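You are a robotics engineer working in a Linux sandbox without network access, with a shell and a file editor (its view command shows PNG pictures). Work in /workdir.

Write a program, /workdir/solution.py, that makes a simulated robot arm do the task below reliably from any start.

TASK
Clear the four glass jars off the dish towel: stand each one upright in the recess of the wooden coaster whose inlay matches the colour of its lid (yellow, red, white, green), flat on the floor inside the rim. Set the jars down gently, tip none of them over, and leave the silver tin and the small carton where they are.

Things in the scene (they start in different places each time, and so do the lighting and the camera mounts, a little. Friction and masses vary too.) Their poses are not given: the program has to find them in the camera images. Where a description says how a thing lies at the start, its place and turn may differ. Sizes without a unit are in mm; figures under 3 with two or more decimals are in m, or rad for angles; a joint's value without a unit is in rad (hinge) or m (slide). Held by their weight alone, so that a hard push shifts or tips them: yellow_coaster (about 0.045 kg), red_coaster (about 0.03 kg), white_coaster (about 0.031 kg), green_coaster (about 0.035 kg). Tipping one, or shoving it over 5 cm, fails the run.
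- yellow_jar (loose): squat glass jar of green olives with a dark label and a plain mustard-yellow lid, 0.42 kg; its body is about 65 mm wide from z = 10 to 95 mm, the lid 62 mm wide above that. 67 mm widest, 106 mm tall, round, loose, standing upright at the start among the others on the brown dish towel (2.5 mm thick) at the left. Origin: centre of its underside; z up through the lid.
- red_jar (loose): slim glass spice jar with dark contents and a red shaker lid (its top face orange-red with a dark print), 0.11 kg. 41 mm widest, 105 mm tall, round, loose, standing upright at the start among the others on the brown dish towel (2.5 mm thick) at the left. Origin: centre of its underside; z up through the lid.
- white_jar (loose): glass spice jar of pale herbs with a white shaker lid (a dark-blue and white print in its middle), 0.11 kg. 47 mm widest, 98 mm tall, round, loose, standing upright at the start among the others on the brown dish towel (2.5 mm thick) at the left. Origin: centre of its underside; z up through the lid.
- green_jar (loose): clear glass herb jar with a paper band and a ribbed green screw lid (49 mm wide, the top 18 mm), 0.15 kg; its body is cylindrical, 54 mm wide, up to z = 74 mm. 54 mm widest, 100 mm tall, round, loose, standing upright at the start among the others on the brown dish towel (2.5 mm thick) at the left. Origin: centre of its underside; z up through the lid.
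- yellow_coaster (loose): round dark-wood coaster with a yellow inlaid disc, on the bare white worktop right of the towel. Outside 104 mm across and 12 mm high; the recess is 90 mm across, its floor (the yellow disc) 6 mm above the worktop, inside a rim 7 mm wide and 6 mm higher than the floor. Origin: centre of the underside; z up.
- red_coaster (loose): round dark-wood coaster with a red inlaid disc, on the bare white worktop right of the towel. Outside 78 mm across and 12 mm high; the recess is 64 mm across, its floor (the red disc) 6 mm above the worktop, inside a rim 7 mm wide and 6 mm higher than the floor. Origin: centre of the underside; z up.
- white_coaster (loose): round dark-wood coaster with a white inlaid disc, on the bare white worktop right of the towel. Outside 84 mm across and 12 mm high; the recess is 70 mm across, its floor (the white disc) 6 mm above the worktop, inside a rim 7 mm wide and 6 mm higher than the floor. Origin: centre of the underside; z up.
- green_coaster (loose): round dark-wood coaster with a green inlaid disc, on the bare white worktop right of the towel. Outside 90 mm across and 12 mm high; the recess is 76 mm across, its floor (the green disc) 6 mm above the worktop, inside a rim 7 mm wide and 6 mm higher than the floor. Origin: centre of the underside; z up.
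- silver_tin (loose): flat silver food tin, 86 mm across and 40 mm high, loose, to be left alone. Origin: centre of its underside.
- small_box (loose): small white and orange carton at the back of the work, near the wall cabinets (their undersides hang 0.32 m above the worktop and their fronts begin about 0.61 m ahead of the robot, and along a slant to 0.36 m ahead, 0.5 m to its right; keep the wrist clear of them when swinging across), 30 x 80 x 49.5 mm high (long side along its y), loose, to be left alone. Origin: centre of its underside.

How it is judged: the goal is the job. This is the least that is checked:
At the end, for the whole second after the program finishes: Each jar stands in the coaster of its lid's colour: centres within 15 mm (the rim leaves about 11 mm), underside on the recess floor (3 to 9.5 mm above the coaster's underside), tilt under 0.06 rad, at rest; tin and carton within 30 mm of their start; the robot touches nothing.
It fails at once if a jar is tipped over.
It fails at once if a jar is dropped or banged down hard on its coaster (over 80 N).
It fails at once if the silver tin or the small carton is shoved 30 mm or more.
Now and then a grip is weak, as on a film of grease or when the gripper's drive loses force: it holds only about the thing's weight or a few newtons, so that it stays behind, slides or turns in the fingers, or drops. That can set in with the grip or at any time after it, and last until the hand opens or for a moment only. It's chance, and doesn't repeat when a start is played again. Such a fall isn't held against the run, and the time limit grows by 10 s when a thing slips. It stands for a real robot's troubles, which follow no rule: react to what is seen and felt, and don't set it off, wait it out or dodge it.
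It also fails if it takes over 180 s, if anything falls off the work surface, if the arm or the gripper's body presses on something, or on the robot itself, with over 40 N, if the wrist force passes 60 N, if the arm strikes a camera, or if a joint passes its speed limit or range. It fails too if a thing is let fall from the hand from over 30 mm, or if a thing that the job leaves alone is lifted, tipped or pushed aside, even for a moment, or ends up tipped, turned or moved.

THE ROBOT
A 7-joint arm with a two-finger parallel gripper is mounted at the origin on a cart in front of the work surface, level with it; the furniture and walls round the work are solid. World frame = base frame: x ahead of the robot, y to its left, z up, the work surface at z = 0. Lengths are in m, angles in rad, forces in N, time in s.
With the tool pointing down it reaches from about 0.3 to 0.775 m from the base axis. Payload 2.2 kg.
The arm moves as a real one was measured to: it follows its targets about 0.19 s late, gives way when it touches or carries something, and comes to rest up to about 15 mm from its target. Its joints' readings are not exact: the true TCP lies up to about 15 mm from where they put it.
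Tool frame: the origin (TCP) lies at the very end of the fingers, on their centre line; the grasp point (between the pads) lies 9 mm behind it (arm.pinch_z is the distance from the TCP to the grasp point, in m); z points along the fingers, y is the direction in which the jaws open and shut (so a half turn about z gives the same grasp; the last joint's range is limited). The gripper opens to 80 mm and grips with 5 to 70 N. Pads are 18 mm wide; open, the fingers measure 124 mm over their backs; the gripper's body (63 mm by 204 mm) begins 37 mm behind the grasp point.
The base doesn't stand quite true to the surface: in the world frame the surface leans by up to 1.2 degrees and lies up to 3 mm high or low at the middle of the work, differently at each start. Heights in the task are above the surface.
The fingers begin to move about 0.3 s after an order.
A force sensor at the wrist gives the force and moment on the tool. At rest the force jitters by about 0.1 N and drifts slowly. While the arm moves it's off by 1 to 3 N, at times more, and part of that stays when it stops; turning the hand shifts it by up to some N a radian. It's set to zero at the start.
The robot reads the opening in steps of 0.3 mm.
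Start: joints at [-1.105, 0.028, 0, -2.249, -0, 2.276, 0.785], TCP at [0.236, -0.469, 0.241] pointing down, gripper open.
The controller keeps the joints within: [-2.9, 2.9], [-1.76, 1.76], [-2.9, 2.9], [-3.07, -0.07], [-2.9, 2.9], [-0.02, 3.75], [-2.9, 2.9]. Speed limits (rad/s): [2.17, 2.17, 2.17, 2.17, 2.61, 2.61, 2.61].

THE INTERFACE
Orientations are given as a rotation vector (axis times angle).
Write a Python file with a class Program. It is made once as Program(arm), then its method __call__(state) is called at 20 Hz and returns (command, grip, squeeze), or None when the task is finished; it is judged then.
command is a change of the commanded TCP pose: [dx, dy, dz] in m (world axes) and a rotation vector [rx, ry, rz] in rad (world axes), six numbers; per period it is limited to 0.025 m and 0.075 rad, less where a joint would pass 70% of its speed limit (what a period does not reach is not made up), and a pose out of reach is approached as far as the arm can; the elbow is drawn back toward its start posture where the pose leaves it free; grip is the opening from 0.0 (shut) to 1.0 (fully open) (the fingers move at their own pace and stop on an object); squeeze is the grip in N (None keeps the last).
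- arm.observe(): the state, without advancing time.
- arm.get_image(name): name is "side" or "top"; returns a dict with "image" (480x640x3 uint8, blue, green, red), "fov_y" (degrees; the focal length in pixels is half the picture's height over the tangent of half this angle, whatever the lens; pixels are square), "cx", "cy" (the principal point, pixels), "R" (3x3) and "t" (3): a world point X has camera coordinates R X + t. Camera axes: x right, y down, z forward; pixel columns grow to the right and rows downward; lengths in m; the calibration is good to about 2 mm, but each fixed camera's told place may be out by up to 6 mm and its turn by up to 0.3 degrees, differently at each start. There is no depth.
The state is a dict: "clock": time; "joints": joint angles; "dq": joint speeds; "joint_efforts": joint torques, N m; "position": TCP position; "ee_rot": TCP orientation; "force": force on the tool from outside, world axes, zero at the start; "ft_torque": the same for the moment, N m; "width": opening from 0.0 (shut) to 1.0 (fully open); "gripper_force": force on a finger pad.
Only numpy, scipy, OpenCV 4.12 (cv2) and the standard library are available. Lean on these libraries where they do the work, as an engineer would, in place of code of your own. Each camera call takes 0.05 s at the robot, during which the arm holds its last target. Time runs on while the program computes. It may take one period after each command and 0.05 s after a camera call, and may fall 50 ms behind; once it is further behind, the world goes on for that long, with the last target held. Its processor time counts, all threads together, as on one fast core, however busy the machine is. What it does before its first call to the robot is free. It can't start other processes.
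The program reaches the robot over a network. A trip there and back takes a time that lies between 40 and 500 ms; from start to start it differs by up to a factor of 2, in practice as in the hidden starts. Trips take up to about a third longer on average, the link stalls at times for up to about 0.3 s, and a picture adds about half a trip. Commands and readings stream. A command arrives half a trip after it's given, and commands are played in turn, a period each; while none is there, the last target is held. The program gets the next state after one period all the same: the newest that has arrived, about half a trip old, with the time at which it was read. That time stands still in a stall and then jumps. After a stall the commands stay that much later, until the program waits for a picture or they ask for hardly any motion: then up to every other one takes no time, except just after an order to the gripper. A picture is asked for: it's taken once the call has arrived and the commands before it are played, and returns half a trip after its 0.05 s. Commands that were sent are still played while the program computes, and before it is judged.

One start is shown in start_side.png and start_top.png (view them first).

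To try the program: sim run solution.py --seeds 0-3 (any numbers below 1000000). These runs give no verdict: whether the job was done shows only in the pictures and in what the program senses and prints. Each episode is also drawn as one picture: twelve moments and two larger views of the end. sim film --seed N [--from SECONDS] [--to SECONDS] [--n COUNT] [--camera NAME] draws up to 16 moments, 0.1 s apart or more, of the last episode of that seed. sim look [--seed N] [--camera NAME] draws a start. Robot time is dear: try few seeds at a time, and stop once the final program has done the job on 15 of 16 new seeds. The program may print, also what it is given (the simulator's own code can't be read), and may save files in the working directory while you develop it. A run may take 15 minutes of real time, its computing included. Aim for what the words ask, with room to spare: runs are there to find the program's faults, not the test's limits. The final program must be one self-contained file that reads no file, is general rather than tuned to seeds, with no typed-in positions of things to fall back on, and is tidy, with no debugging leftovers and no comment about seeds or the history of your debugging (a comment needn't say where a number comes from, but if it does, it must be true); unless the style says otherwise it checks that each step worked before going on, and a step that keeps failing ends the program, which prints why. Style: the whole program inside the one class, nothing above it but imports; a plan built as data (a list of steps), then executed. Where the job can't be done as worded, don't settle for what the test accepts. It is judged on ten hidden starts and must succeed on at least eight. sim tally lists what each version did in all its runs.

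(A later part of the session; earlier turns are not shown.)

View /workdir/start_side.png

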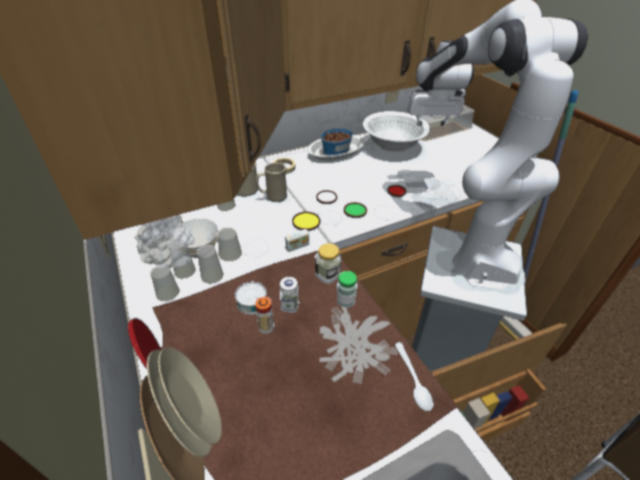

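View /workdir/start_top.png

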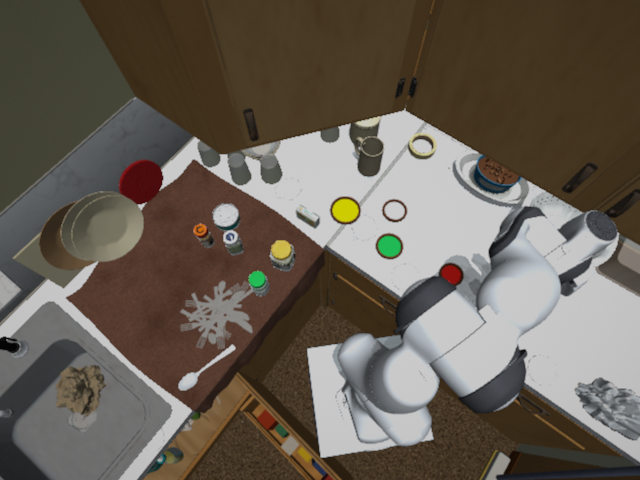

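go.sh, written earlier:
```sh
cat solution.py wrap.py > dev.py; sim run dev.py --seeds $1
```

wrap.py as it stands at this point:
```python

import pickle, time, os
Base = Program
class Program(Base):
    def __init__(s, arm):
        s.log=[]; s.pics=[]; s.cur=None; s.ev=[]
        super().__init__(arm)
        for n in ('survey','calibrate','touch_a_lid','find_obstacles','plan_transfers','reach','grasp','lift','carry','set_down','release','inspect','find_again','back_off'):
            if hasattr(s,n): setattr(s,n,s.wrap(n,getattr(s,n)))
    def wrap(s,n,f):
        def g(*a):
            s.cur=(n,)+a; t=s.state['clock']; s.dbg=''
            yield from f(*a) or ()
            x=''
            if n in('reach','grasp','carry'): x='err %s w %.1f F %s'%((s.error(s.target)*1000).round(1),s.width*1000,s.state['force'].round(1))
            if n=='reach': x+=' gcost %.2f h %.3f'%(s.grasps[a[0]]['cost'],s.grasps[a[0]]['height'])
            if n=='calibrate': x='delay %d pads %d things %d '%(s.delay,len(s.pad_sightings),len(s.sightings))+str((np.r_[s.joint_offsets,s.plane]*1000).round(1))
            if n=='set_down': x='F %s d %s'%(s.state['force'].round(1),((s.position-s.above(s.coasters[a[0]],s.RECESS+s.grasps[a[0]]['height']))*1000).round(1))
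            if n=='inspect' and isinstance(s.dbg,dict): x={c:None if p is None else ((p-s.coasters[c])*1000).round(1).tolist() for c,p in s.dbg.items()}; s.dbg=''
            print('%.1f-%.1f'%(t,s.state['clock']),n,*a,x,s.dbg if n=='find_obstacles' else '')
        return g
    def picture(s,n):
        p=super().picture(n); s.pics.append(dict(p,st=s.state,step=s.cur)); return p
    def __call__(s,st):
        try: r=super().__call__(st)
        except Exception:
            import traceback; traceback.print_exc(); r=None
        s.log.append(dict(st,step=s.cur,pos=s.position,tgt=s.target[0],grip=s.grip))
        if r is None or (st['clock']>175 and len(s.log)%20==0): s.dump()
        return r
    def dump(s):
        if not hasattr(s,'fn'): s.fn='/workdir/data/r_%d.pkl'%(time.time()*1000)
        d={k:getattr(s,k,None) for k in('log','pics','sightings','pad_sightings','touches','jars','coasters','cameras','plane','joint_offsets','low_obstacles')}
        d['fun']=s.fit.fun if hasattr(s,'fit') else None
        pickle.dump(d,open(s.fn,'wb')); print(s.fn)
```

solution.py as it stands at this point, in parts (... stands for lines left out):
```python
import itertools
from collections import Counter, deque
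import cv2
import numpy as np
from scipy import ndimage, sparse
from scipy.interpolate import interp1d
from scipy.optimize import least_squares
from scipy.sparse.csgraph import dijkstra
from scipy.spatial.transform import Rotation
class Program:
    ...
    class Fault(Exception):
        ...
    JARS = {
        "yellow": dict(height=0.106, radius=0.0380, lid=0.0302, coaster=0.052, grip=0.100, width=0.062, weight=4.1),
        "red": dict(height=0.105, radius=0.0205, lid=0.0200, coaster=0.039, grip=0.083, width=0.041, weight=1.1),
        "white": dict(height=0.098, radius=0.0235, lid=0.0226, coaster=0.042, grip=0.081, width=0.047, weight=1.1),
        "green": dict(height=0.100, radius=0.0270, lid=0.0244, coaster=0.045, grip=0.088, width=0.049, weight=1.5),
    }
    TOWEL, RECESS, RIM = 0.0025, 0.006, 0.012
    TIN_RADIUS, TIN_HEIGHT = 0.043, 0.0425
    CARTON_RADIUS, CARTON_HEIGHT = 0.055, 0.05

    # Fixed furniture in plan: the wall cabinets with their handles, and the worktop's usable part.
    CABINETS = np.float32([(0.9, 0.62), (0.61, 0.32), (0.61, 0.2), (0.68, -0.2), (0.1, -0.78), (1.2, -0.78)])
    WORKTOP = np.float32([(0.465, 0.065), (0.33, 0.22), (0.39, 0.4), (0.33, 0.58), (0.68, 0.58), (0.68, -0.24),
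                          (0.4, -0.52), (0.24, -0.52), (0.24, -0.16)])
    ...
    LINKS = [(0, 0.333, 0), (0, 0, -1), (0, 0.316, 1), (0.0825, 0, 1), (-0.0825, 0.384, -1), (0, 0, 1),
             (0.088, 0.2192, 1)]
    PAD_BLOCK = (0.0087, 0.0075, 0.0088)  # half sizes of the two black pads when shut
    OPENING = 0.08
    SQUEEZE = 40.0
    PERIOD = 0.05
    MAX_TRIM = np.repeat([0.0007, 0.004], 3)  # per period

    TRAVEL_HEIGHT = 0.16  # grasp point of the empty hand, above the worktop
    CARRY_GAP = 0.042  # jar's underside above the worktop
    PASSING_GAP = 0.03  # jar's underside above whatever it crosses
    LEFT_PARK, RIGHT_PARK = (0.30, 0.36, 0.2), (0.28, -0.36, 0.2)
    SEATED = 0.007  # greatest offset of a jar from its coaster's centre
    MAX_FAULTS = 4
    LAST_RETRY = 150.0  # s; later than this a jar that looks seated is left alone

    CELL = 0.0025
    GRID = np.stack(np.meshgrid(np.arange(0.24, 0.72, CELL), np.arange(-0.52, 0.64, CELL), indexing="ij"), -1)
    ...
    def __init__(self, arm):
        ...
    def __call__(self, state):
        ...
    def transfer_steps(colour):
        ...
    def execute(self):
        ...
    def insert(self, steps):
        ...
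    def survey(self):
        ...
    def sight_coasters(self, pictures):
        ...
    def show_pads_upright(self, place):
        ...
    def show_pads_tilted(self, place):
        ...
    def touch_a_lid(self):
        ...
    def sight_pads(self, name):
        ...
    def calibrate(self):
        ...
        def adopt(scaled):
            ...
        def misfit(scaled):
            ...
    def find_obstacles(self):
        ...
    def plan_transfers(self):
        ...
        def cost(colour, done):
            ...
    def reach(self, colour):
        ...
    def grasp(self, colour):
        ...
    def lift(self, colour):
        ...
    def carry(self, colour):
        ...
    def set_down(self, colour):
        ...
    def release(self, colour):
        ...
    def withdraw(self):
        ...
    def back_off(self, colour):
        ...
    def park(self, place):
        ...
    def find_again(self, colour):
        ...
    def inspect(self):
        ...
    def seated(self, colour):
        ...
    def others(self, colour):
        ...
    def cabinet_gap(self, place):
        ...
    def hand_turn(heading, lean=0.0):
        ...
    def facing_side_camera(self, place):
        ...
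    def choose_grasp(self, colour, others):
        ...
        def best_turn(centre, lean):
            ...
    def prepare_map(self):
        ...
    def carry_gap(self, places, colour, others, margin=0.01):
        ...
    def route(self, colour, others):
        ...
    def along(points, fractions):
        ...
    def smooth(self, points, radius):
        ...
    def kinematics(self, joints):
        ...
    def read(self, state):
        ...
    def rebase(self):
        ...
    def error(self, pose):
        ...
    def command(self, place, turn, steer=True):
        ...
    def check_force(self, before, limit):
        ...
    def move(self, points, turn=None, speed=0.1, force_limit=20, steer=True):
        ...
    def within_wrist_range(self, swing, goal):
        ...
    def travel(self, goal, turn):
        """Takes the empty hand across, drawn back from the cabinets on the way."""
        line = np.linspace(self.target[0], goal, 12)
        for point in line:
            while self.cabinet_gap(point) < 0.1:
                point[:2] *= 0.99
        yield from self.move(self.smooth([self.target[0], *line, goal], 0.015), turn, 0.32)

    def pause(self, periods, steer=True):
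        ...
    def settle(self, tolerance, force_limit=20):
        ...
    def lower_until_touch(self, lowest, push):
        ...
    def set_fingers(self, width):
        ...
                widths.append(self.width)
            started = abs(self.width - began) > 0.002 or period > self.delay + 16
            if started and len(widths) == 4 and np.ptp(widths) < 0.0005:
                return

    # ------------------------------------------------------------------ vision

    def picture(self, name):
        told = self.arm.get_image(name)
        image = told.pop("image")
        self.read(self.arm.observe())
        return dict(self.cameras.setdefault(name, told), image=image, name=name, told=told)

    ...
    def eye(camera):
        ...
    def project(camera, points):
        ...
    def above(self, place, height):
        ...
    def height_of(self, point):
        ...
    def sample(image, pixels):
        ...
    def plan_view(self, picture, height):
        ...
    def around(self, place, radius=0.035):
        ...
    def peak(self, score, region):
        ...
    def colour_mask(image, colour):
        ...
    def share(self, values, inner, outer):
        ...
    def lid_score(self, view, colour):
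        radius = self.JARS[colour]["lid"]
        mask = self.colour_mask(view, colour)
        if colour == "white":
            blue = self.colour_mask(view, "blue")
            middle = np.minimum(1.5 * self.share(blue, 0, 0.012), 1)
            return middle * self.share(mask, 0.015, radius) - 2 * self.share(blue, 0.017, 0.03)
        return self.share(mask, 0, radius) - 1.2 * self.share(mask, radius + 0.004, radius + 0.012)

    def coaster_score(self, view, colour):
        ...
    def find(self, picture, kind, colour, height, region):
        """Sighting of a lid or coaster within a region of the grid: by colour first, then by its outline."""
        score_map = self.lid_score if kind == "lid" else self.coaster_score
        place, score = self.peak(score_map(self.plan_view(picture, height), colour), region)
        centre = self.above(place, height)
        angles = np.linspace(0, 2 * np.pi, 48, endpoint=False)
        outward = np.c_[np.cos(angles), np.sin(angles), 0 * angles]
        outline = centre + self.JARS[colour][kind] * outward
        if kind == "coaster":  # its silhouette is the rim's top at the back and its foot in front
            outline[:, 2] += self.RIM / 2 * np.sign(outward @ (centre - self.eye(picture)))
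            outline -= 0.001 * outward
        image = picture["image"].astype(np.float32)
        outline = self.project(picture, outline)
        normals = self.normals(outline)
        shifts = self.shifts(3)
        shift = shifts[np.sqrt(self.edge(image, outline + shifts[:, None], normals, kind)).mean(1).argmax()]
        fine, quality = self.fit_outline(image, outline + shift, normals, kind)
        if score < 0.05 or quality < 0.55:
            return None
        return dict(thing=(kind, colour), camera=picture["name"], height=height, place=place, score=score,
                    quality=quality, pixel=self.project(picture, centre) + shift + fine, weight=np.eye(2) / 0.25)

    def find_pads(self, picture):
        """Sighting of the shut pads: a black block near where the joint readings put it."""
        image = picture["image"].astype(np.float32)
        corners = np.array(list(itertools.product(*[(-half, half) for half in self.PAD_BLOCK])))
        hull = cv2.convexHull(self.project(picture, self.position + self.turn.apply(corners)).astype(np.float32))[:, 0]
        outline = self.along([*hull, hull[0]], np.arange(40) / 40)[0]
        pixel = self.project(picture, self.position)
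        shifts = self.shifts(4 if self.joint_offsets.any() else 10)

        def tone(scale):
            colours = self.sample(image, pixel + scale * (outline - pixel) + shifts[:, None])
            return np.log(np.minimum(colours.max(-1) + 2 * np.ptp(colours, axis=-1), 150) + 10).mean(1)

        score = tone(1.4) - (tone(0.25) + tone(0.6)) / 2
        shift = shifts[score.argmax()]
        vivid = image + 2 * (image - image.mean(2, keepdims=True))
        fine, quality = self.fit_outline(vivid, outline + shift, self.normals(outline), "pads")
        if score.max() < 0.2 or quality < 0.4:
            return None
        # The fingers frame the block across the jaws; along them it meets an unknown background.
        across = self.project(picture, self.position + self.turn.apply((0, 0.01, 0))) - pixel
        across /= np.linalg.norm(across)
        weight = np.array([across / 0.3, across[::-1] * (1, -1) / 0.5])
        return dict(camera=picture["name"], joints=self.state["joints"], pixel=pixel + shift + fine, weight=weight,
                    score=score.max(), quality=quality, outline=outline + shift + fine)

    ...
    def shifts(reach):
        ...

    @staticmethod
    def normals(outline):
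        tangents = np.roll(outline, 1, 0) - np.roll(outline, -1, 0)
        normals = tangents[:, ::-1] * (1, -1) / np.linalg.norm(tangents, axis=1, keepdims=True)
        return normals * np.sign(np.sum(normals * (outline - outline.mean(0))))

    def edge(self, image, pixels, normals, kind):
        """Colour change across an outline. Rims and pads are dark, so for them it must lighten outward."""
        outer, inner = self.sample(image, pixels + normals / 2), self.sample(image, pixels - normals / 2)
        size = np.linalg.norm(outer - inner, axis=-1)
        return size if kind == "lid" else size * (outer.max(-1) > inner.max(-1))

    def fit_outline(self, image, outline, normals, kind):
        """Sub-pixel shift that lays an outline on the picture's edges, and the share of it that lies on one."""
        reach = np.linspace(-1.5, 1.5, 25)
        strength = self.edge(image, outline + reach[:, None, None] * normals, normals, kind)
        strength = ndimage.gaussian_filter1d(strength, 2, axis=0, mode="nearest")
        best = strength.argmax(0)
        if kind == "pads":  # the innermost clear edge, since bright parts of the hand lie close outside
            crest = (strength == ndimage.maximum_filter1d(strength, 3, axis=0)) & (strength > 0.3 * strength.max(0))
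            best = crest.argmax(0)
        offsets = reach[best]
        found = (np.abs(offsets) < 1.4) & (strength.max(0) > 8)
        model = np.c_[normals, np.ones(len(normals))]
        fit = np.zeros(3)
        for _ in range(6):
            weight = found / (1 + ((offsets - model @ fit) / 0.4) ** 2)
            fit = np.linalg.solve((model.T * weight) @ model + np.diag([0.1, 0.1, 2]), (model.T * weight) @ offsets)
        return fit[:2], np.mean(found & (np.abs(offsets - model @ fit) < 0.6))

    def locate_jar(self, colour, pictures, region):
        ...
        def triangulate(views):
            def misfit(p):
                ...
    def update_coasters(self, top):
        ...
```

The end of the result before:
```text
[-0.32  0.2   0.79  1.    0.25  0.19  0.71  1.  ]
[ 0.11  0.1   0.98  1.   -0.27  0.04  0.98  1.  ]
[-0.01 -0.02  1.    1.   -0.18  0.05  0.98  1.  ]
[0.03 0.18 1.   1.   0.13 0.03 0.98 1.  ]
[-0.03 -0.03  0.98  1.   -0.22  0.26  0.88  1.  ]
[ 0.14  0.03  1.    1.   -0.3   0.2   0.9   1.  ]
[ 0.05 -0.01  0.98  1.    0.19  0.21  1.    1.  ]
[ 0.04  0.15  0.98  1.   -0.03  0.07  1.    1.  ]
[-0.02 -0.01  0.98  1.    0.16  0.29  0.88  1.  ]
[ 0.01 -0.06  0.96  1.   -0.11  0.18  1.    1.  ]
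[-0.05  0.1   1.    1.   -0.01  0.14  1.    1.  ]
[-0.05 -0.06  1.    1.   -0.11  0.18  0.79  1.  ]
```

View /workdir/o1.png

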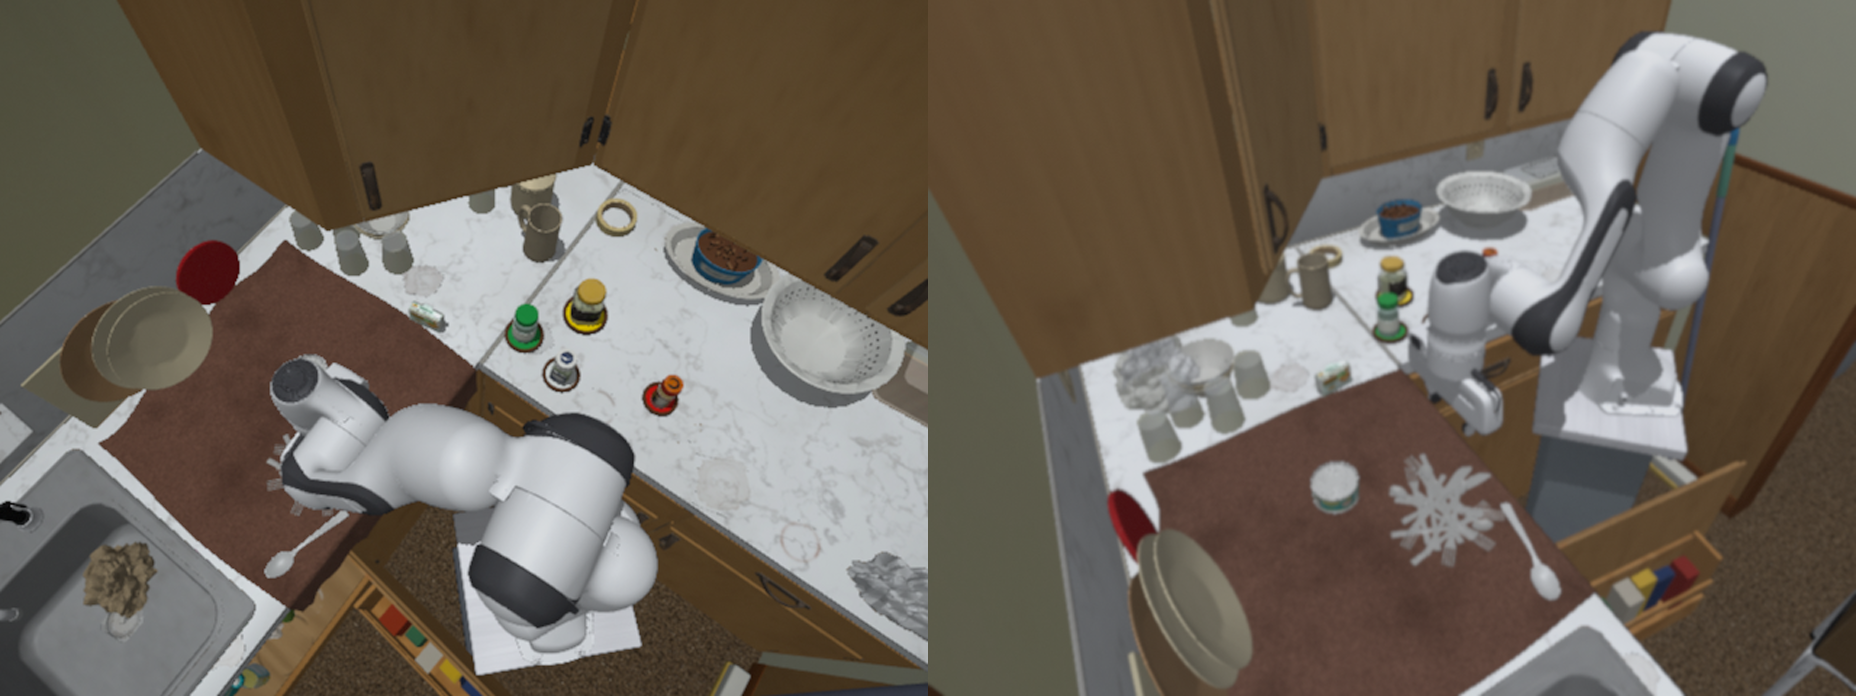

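```bash
cd /workdir; cat > ed.py <<'E'
s=open('solution.py').read()
def rep(a,b,n=1):
    global s
    assert s.count(a)==n,(a,s.count(a)); s=s.replace(a,b); open('solution.py','w').write(s)
def between(a,b,new):
    global s
    i=s.index(a);j=s.index(b,i) if b else len(s); s=s[:i]+new+s[j:]; open('solution.py','w').write(s)
E
python3 - <<'E'
from ed import *
rep("(0.30, 0.36, 0.2), (0.28, -0.36, 0.2)","(0.15, 0.40, 0.2), (0.24, -0.40, 0.2)")
rep('''        for point in line:
''','''        for point in line:
            point[:2] *= max(0.36 / np.linalg.norm(point[:2]), 1)
''')
rep("drawn back from the cabinets on the way","keeping away from the base and the cabinets")
rep('''        outline = centre + self.JARS[colour][kind] * outward
''','''        by_print = (kind, colour) == ("lid", "white")  # its edge is lost against the white worktop
        outline = centre + (self.PRINT_RADIUS if by_print else self.JARS[colour][kind]) * outward
        dark = by_print or kind == "coaster"
''')
rep("outline + shifts[:, None], normals, kind)","outline + shifts[:, None], normals, dark)")
rep("outline + shift, normals, kind)","outline + shift, normals, dark)")
rep('self.normals(outline), "pads")','self.normals(outline), True, innermost=True)')
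rep('''normals, kind):
        """Colour change across an outline. Rims and pads are dark, so for them it must lighten outward."""''','''normals, dark):
        """Colour change across an outline; round a dark thing it counts only where it lightens outward."""''')
rep('''size if kind == "lid" else size * (outer.max(-1) > inner.max(-1))''','''size * (outer.max(-1) > inner.max(-1)) if dark else size''')
rep("outline, normals, kind):","outline, normals, dark, innermost=False):")
rep("* normals, normals, kind)","* normals, normals, dark)")
rep('''if kind == "pads":  # the innermost clear edge, since bright parts of the hand lie close outside''','''if innermost:  # the first clear edge, where stronger ones lie close outside it''')
rep("    TIN_RADIUS, TIN","    PRINT_RADIUS = 0.012  # of the dark print on the white lid\n    TIN_RADIUS, TIN")
rep("self.share(blue, 0, 0.012)","self.share(blue, 0, self.PRINT_RADIUS)")
w=open('wrap.py').read()
w=w.replace("            if n=='inspect' and","            if 0 and")
w=w.replace("x='err %s w %.1f F %s'%((s.error(s.target)*1000).round(1),s.width*1000,s.state['force'].round(1))","x='err %s w %.1f gf %.0f'%((s.error(s.target)[:3]*1000).round(1),s.width*1000,s.state['gripper_force'])")
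w=w.replace("            print('%.1f-%.1f'","            if n not in('survey','touch_a_lid','plan_transfers','lift','release'): print('%.1f-%.1f'")
w=w.replace("    def picture(","""    def locate_jar(s,c,*a):
        s.dbg2=None; r=super().locate_jar(c,*a)
        print('   locate',c,r,((s.jars[c]-s.coasters[c])*1000).round(1),s.dbg2 and [None if v is None else round(float(v),3) for v in s.dbg2[1:]]); return r
    def picture(""")
open('wrap.py','w').write(w)
E
sh go.sh 1-4
```

```text
seed 1: ran (107.02 s, 1.09 s of it while the program computed)
  peaks (forces smoothed over 0.04 s; joint_speed as a share of its limit): {'wrist_N': 5.81, 'joint_speed': 0.66}
  printed:
    10.8-10.8 calibrate delay 8 pads 7 things 16 [  1.8   2.    2.1  -9.9   4.1 -12.6   0.   -0.8  -9.6  -2.1] 
    18.3-18.3 calibrate delay 8 pads 9 things 18 [  1.8   1.7   2.4  -9.    4.9 -11.2   0.   -0.9  -9.5  -2.6] 
    18.3-18.3 find_obstacles  (np.float32(0.9792299), np.float32(1.1247265))
    18.3-24.3 reach white err [ 0.3  0.3 -2.7] w 80.0 gf 0 gcost 0.01 h 0.081 
    24.3-28.3 grasp white err [0. 0. 0.] w 46.0 gf 37 
    29.8-33.0 carry white err [ 1.  -2.1  0.2] w 46.0 gf 37 
    33.0-36.2 set_down white F [-0.6  1.1  3.4] d [ 1.9  0.2 -0.6] 
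    39.0-43.0 reach green err [ 0.4  0.8 -1.1] w 80.0 gf 0 gcost 0.01 h 0.088 
    43.0-45.8 grasp green err [0. 0. 0.] w 47.8 gf 40 
    47.3-53.8 carry green err [-1.2 -1.5  0.1] w 47.8 gf 40 
    53.8-57.1 set_down green F [-0.4  1.1  3.8] d [ 1.8 -2.2  0.4] 
    59.8-64.5 reach red err [-1.1  0.9 -1.5] w 80.0 gf 0 gcost 0.00 h 0.083 
    64.5-67.6 grasp red err [0. 0. 0.] w 40.0 gf 40 
    69.2-75.1 carry red err [ 0.8 -1.7  0.6] w 40.0 gf 40 
    75.1-78.8 set_down red F [-0.4  0.9  3.6] d [ 0.5 -0.8 -0.7] 
    81.7-86.0 reach yellow err [-0.1  0.7 -1.3] w 80.0 gf 0 gcost 0.00 h 0.100 
    86.0-91.0 grasp yellow err [0. 0. 0.] w 63.1 gf 36 
    92.6-96.1 carry yellow err [2.4 0.7 1.6] w 63.1 gf 35 
    96.1-100.0 set_down yellow F [-0.7  0.9  3.8] d [ 1.1  0.4 -0.5] 
       locate yellow True [-0.6  5.4] [0.983, 0.896, 0.875, 0.105, 0.005]
       locate red True [-2.5  0.3] [0.764, 0.938, 0.833, 0.023, 0.004]
       locate white True [3.9 4.1] [1.0, 0.979, 1.0, 0.061, 0.005]
       locate green True [ 3.9 -1.2] [0.986, 0.729, 0.646, 9.184, -0.01]
    All four jars stand in their coasters.
    102.4-105.4 inspect  
    /workdir/data/r_1799224154184.pkl
seed 2: ran (113.11 s, 1.08 s of it while the program computed)
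  peaks (forces smoothed over 0.04 s; joint_speed as a share of its limit): {'wrist_N': 7.89, 'joint_speed': 0.65}
  printed:
    11.6-11.6 calibrate delay 9 pads 6 things 16 [ 2.1  3.1  2.2 -5.2  1.5 -1.6  0.   0.2 -4.7 11.6] 
    20.1-20.1 calibrate delay 9 pads 8 things 18 [ 2.5  2.8  2.6 -5.1  2.6 -1.6 -0.   0.1 -4.  11.4] 
    20.1-20.1 find_obstacles  (np.float32(0.94413364), np.float32(2.5726593))
    20.1-27.4 reach yellow err [-0.1  0.1 -2.4] w 80.0 gf 0 gcost 0.00 h 0.100 
    27.4-31.8 grasp yellow err [0. 0. 0.] w 60.8 gf 39 
    33.4-37.2 carry yellow err [-1.2 -2.   3.5] w 60.8 gf 39 
    37.2-41.4 set_down yellow F [-1.2  0.3  3.4] d [ 3.4 -0.8 -0.7] 
    43.8-48.1 reach white err [-1.1  0.7 -1.2] w 80.0 gf 0 gcost 0.47 h 0.084 
    48.1-51.1 grasp white err [0. 0. 0.] w 45.0 gf 40 
    52.7-59.7 carry white err [ 0.6 -2.2 -0. ] w 45.0 gf 40 
    59.7-63.2 set_down white F [-0.7  0.2  3.6] d [ 2.1 -1.9 -0.9] 
    66.1-71.0 reach red err [ 0.3  0.5 -1.3] w 80.0 gf 0 gcost 0.49 h 0.087 
    71.0-74.2 grasp red err [0. 0. 0.] w 40.0 gf 40 
    75.8-82.2 carry red err [ 0.4 -2.1  2.6] w 40.0 gf 40 
    82.2-86.2 set_down red F [-0.6  0.7  3.8] d [ 1.7 -2.2 -3.4] 
    89.0-93.5 reach green err [ 0.2  0.7 -2.2] w 80.0 gf 0 gcost 0.00 h 0.088 
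    93.5-96.5 grasp green err [0. 0. 0.] w 47.5 gf 40 
    98.1-102.1 carry green err [ 1.7 -0.2 -0.2] w 47.5 gf 40 
    102.1-105.4 set_down green F [-0.9  0.2  3.9] d [ 2.2  0.1 -0.7] 
       locate yellow True [4.5 2.2] [0.958, 0.833, 0.833, 1.517, 0.001]
       locate red True [ 0.3 -1.8] [0.822, 0.896, 0.75, 0.21, 0.003]
       locate white True [0.6 3.8] [1.0, 1.0, 1.0, 1.002, 0.008]
       locate green True [-0.9  4.1] [0.978, 0.771, None, None, 0.004]
    All four jars stand in their coasters.
    108.2-111.5 inspect  
    /workdir/data/r_1799224158184.pkl
seed 3: ran (144.56 s, 1.52 s of it while the program computed)
  peaks (forces smoothed over 0.04 s; joint_speed as a share of its limit): {'wrist_N': 6.78, 'joint_speed': 0.69}
  printed:
    11.5-11.5 calibrate delay 9 pads 7 things 15 [  1.    1.3   1.3  -3.1   4.6 -11.7   0.   -0.6  13.1   1.6] 
    19.5-19.5 calibrate delay 9 pads 9 things 19 [  1.3   2.3   1.9  -1.9   8.2 -14.4  -0.   -0.4  14.8   2.3] 
    19.5-19.5 find_obstacles  (np.float32(0.9342781), np.float32(1.4464831))
    19.5-26.3 reach green err [-0.1 -0.1 -2.7] w 80.0 gf 0 gcost 0.00 h 0.088 
    26.3-30.7 grasp green err [0. 0. 0.] w 47.8 gf 40 
    32.3-37.2 carry green err [ 1.  -1.7  0.3] w 47.8 gf 40 
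    37.2-40.5 set_down green F [-0.9  0.1  3.1] d [ 1.  -0.5 -1.1] 
    43.3-47.3 reach yellow err [-0.2  1.5 -2.4] w 80.0 gf 0 gcost 0.00 h 0.100 
    47.3-49.8 grasp yellow err [0. 0. 0.] w 61.9 gf 36 
    51.4-58.5 carry yellow err [-0.2 -2.3  0.2] w 61.9 gf 35 
    58.5-62.5 set_down yellow F [-1.   0.6  3. ] d [ 2.2 -2.9 -1.6] 
    64.9-69.5 reach red err [-0.6  1.1 -1.7] w 80.0 gf 0 gcost 0.00 h 0.083 
    69.5-73.0 grasp red err [0. 0. 0.] w 40.0 gf 30 
    74 s, lift red: the jar slipped out of the fingers
    74.5-75.8 back_off red  
       locate red True [-13.2 470.5] [0.827, 0.958, 0.771, 0.014, 0.003]
    75.8-79.7 find_again red  
    79.7-84.9 reach red err [-0.4  0.7 -3.2] w 80.0 gf 0 gcost 0.00 h 0.083 
    84.9-88.3 grasp red err [0. 0. 0.] w 40.0 gf 40 
    91 s, carry red: the jar slipped out of the fingers
    90.6-92.3 back_off red  
       locate red True [-14.  480.7] [0.827, 0.958, 1.0, 0.064, 0.003]
    92.3-95.9 find_again red  
    95.9-101.0 reach red err [-0.8  0.6 -3.1] w 80.0 gf 0 gcost 0.00 h 0.083 
    101.0-104.1 grasp red err [0. 0. 0.] w 40.0 gf 40 
    105.8-110.6 carry red err [ 0.1 -2.4 -0.1] w 40.0 gf 40 
    110.6-114.1 set_down red F [-0.8  0.4  3.7] d [ 2.1 -1.2 -0.6] 
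    117.0-121.5 reach white err [-1.   0.2 -1.5] w 80.0 gf 0 gcost 0.24 h 0.084 
    121.5-125.7 grasp white err [0. 0. 0.] w 44.8 gf 40 
    127.3-133.0 carry white err [ 2.1 -1.3 -0.4] w 44.8 gf 40 
    133.0-136.4 set_down white F [-0.9  0.2  3.3] d [ 3.1 -0.4 -0.8] 
       locate yellow True [ 5.  -1.8] [0.991, 0.875, 0.75, 0.839, 0.004]
       locate red True [2.9 1.7] [0.807, 0.896, 0.875, 0.02, 0.003]
       locate white True [1.8 2.8] [1.0, 1.0, 1.0, 0.421, 0.007]
       locate green True [0.9 2.6] [0.982, 0.771, 0.854, 0.377, 0.005]
    All four jars stand in their coasters.
    139.4-142.9 inspect  
    /workdir/data/r_1799224247509.pkl
seed 4: ran (106.05 s, 1.16 s of it while the program computed)
  peaks (forces smoothed over 0.04 s; joint_speed as a share of its limit): {'wrist_N': 6.47, 'joint_speed': 0.64}
  printed:
    10.8-10.8 calibrate delay 8 pads 7 things 16 [  2.4   8.    2.7  -8.5   2.4  -3.8  -0.    0.4 -14.9   2.2] 
    18.8-18.8 calibrate delay 8 pads 9 things 19 [  2.7   6.6   4.5  -7.5   9.5  -4.5  -0.   -0.1 -13.1   0.1] 
    18.8-18.8 find_obstacles  (np.float32(0.97217137), np.float32(1.776126))
    18.8-25.9 reach green err [ 0.9  0.1 -2.7] w 80.0 gf 0 gcost 0.00 h 0.088 
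    25.9-28.9 grasp green err [0. 0. 0.] w 47.8 gf 40 
    30.5-34.2 carry green err [ 0.6 -2.1  2.3] w 47.8 gf 40 
    34.2-37.8 set_down green F [-0.2  0.7  3.9] d [ 3.  -0.3  1.3] 
    40.6-44.3 reach white err [-0.4  0.6 -1.5] w 80.0 gf 0 gcost 0.01 h 0.081 
    44.3-47.6 grasp white err [0. 0. 0.] w 44.8 gf 40 
    49.1-52.7 carry white err [-0.  -2.5  1.2] w 44.8 gf 40 
    52.7-55.9 set_down white F [0.1 0.  3.3] d [1.7 0.3 0.9] 
    58.9-62.6 reach red err [ 0.1  1.3 -1.7] w 80.0 gf 0 gcost 0.16 h 0.083 
    62.6-65.7 grasp red err [0. 0. 0.] w 40.0 gf 40 
    67.2-74.1 carry red err [-0.7 -2.   0.4] w 40.0 gf 40 
    74.1-77.2 set_down red F [-0.7  0.6  3.4] d [ 1.8 -2.4  2.7] 
    80.0-84.5 reach yellow err [-0.2  0.7 -1.3] w 80.0 gf 0 gcost 0.00 h 0.100 
    84.5-87.8 grasp yellow err [0. 0. 0.] w 62.1 gf 37 
    89.4-94.4 carry yellow err [ 0.4 -2.   1.2] w 62.1 gf 36 
    94.4-98.4 set_down yellow F [-0.7  0.4  4.3] d [ 2.8 -1.   2. ] 
       locate yellow True [0.8 2.3] [0.913, 0.917, 0.792, 0.193, 0.006]
       locate red True [ 0.4 -1.7] [0.853, 0.854, 0.646, 20.757, 0.004]
       locate white True [2.6 3.3] [1.0, 1.0, 1.0, 0.259, 0.007]
       locate green True [-0.1  4.7] [0.972, 0.708, 0.771, 0.436, 0.004]
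    All four jars stand in their coasters.
    100.9-104.4 inspect  
    /workdir/data/r_1799224143298.pkl
seed 1 drawn, picture: /workdir/pics/film_20_1.png
seed 2 drawn, picture: /workdir/pics/film_20_2.png
seed 3 drawn, picture: /workdir/pics/film_20_3.png
seed 4 drawn, picture: /workdir/pics/film_20_4.png
4 run
```

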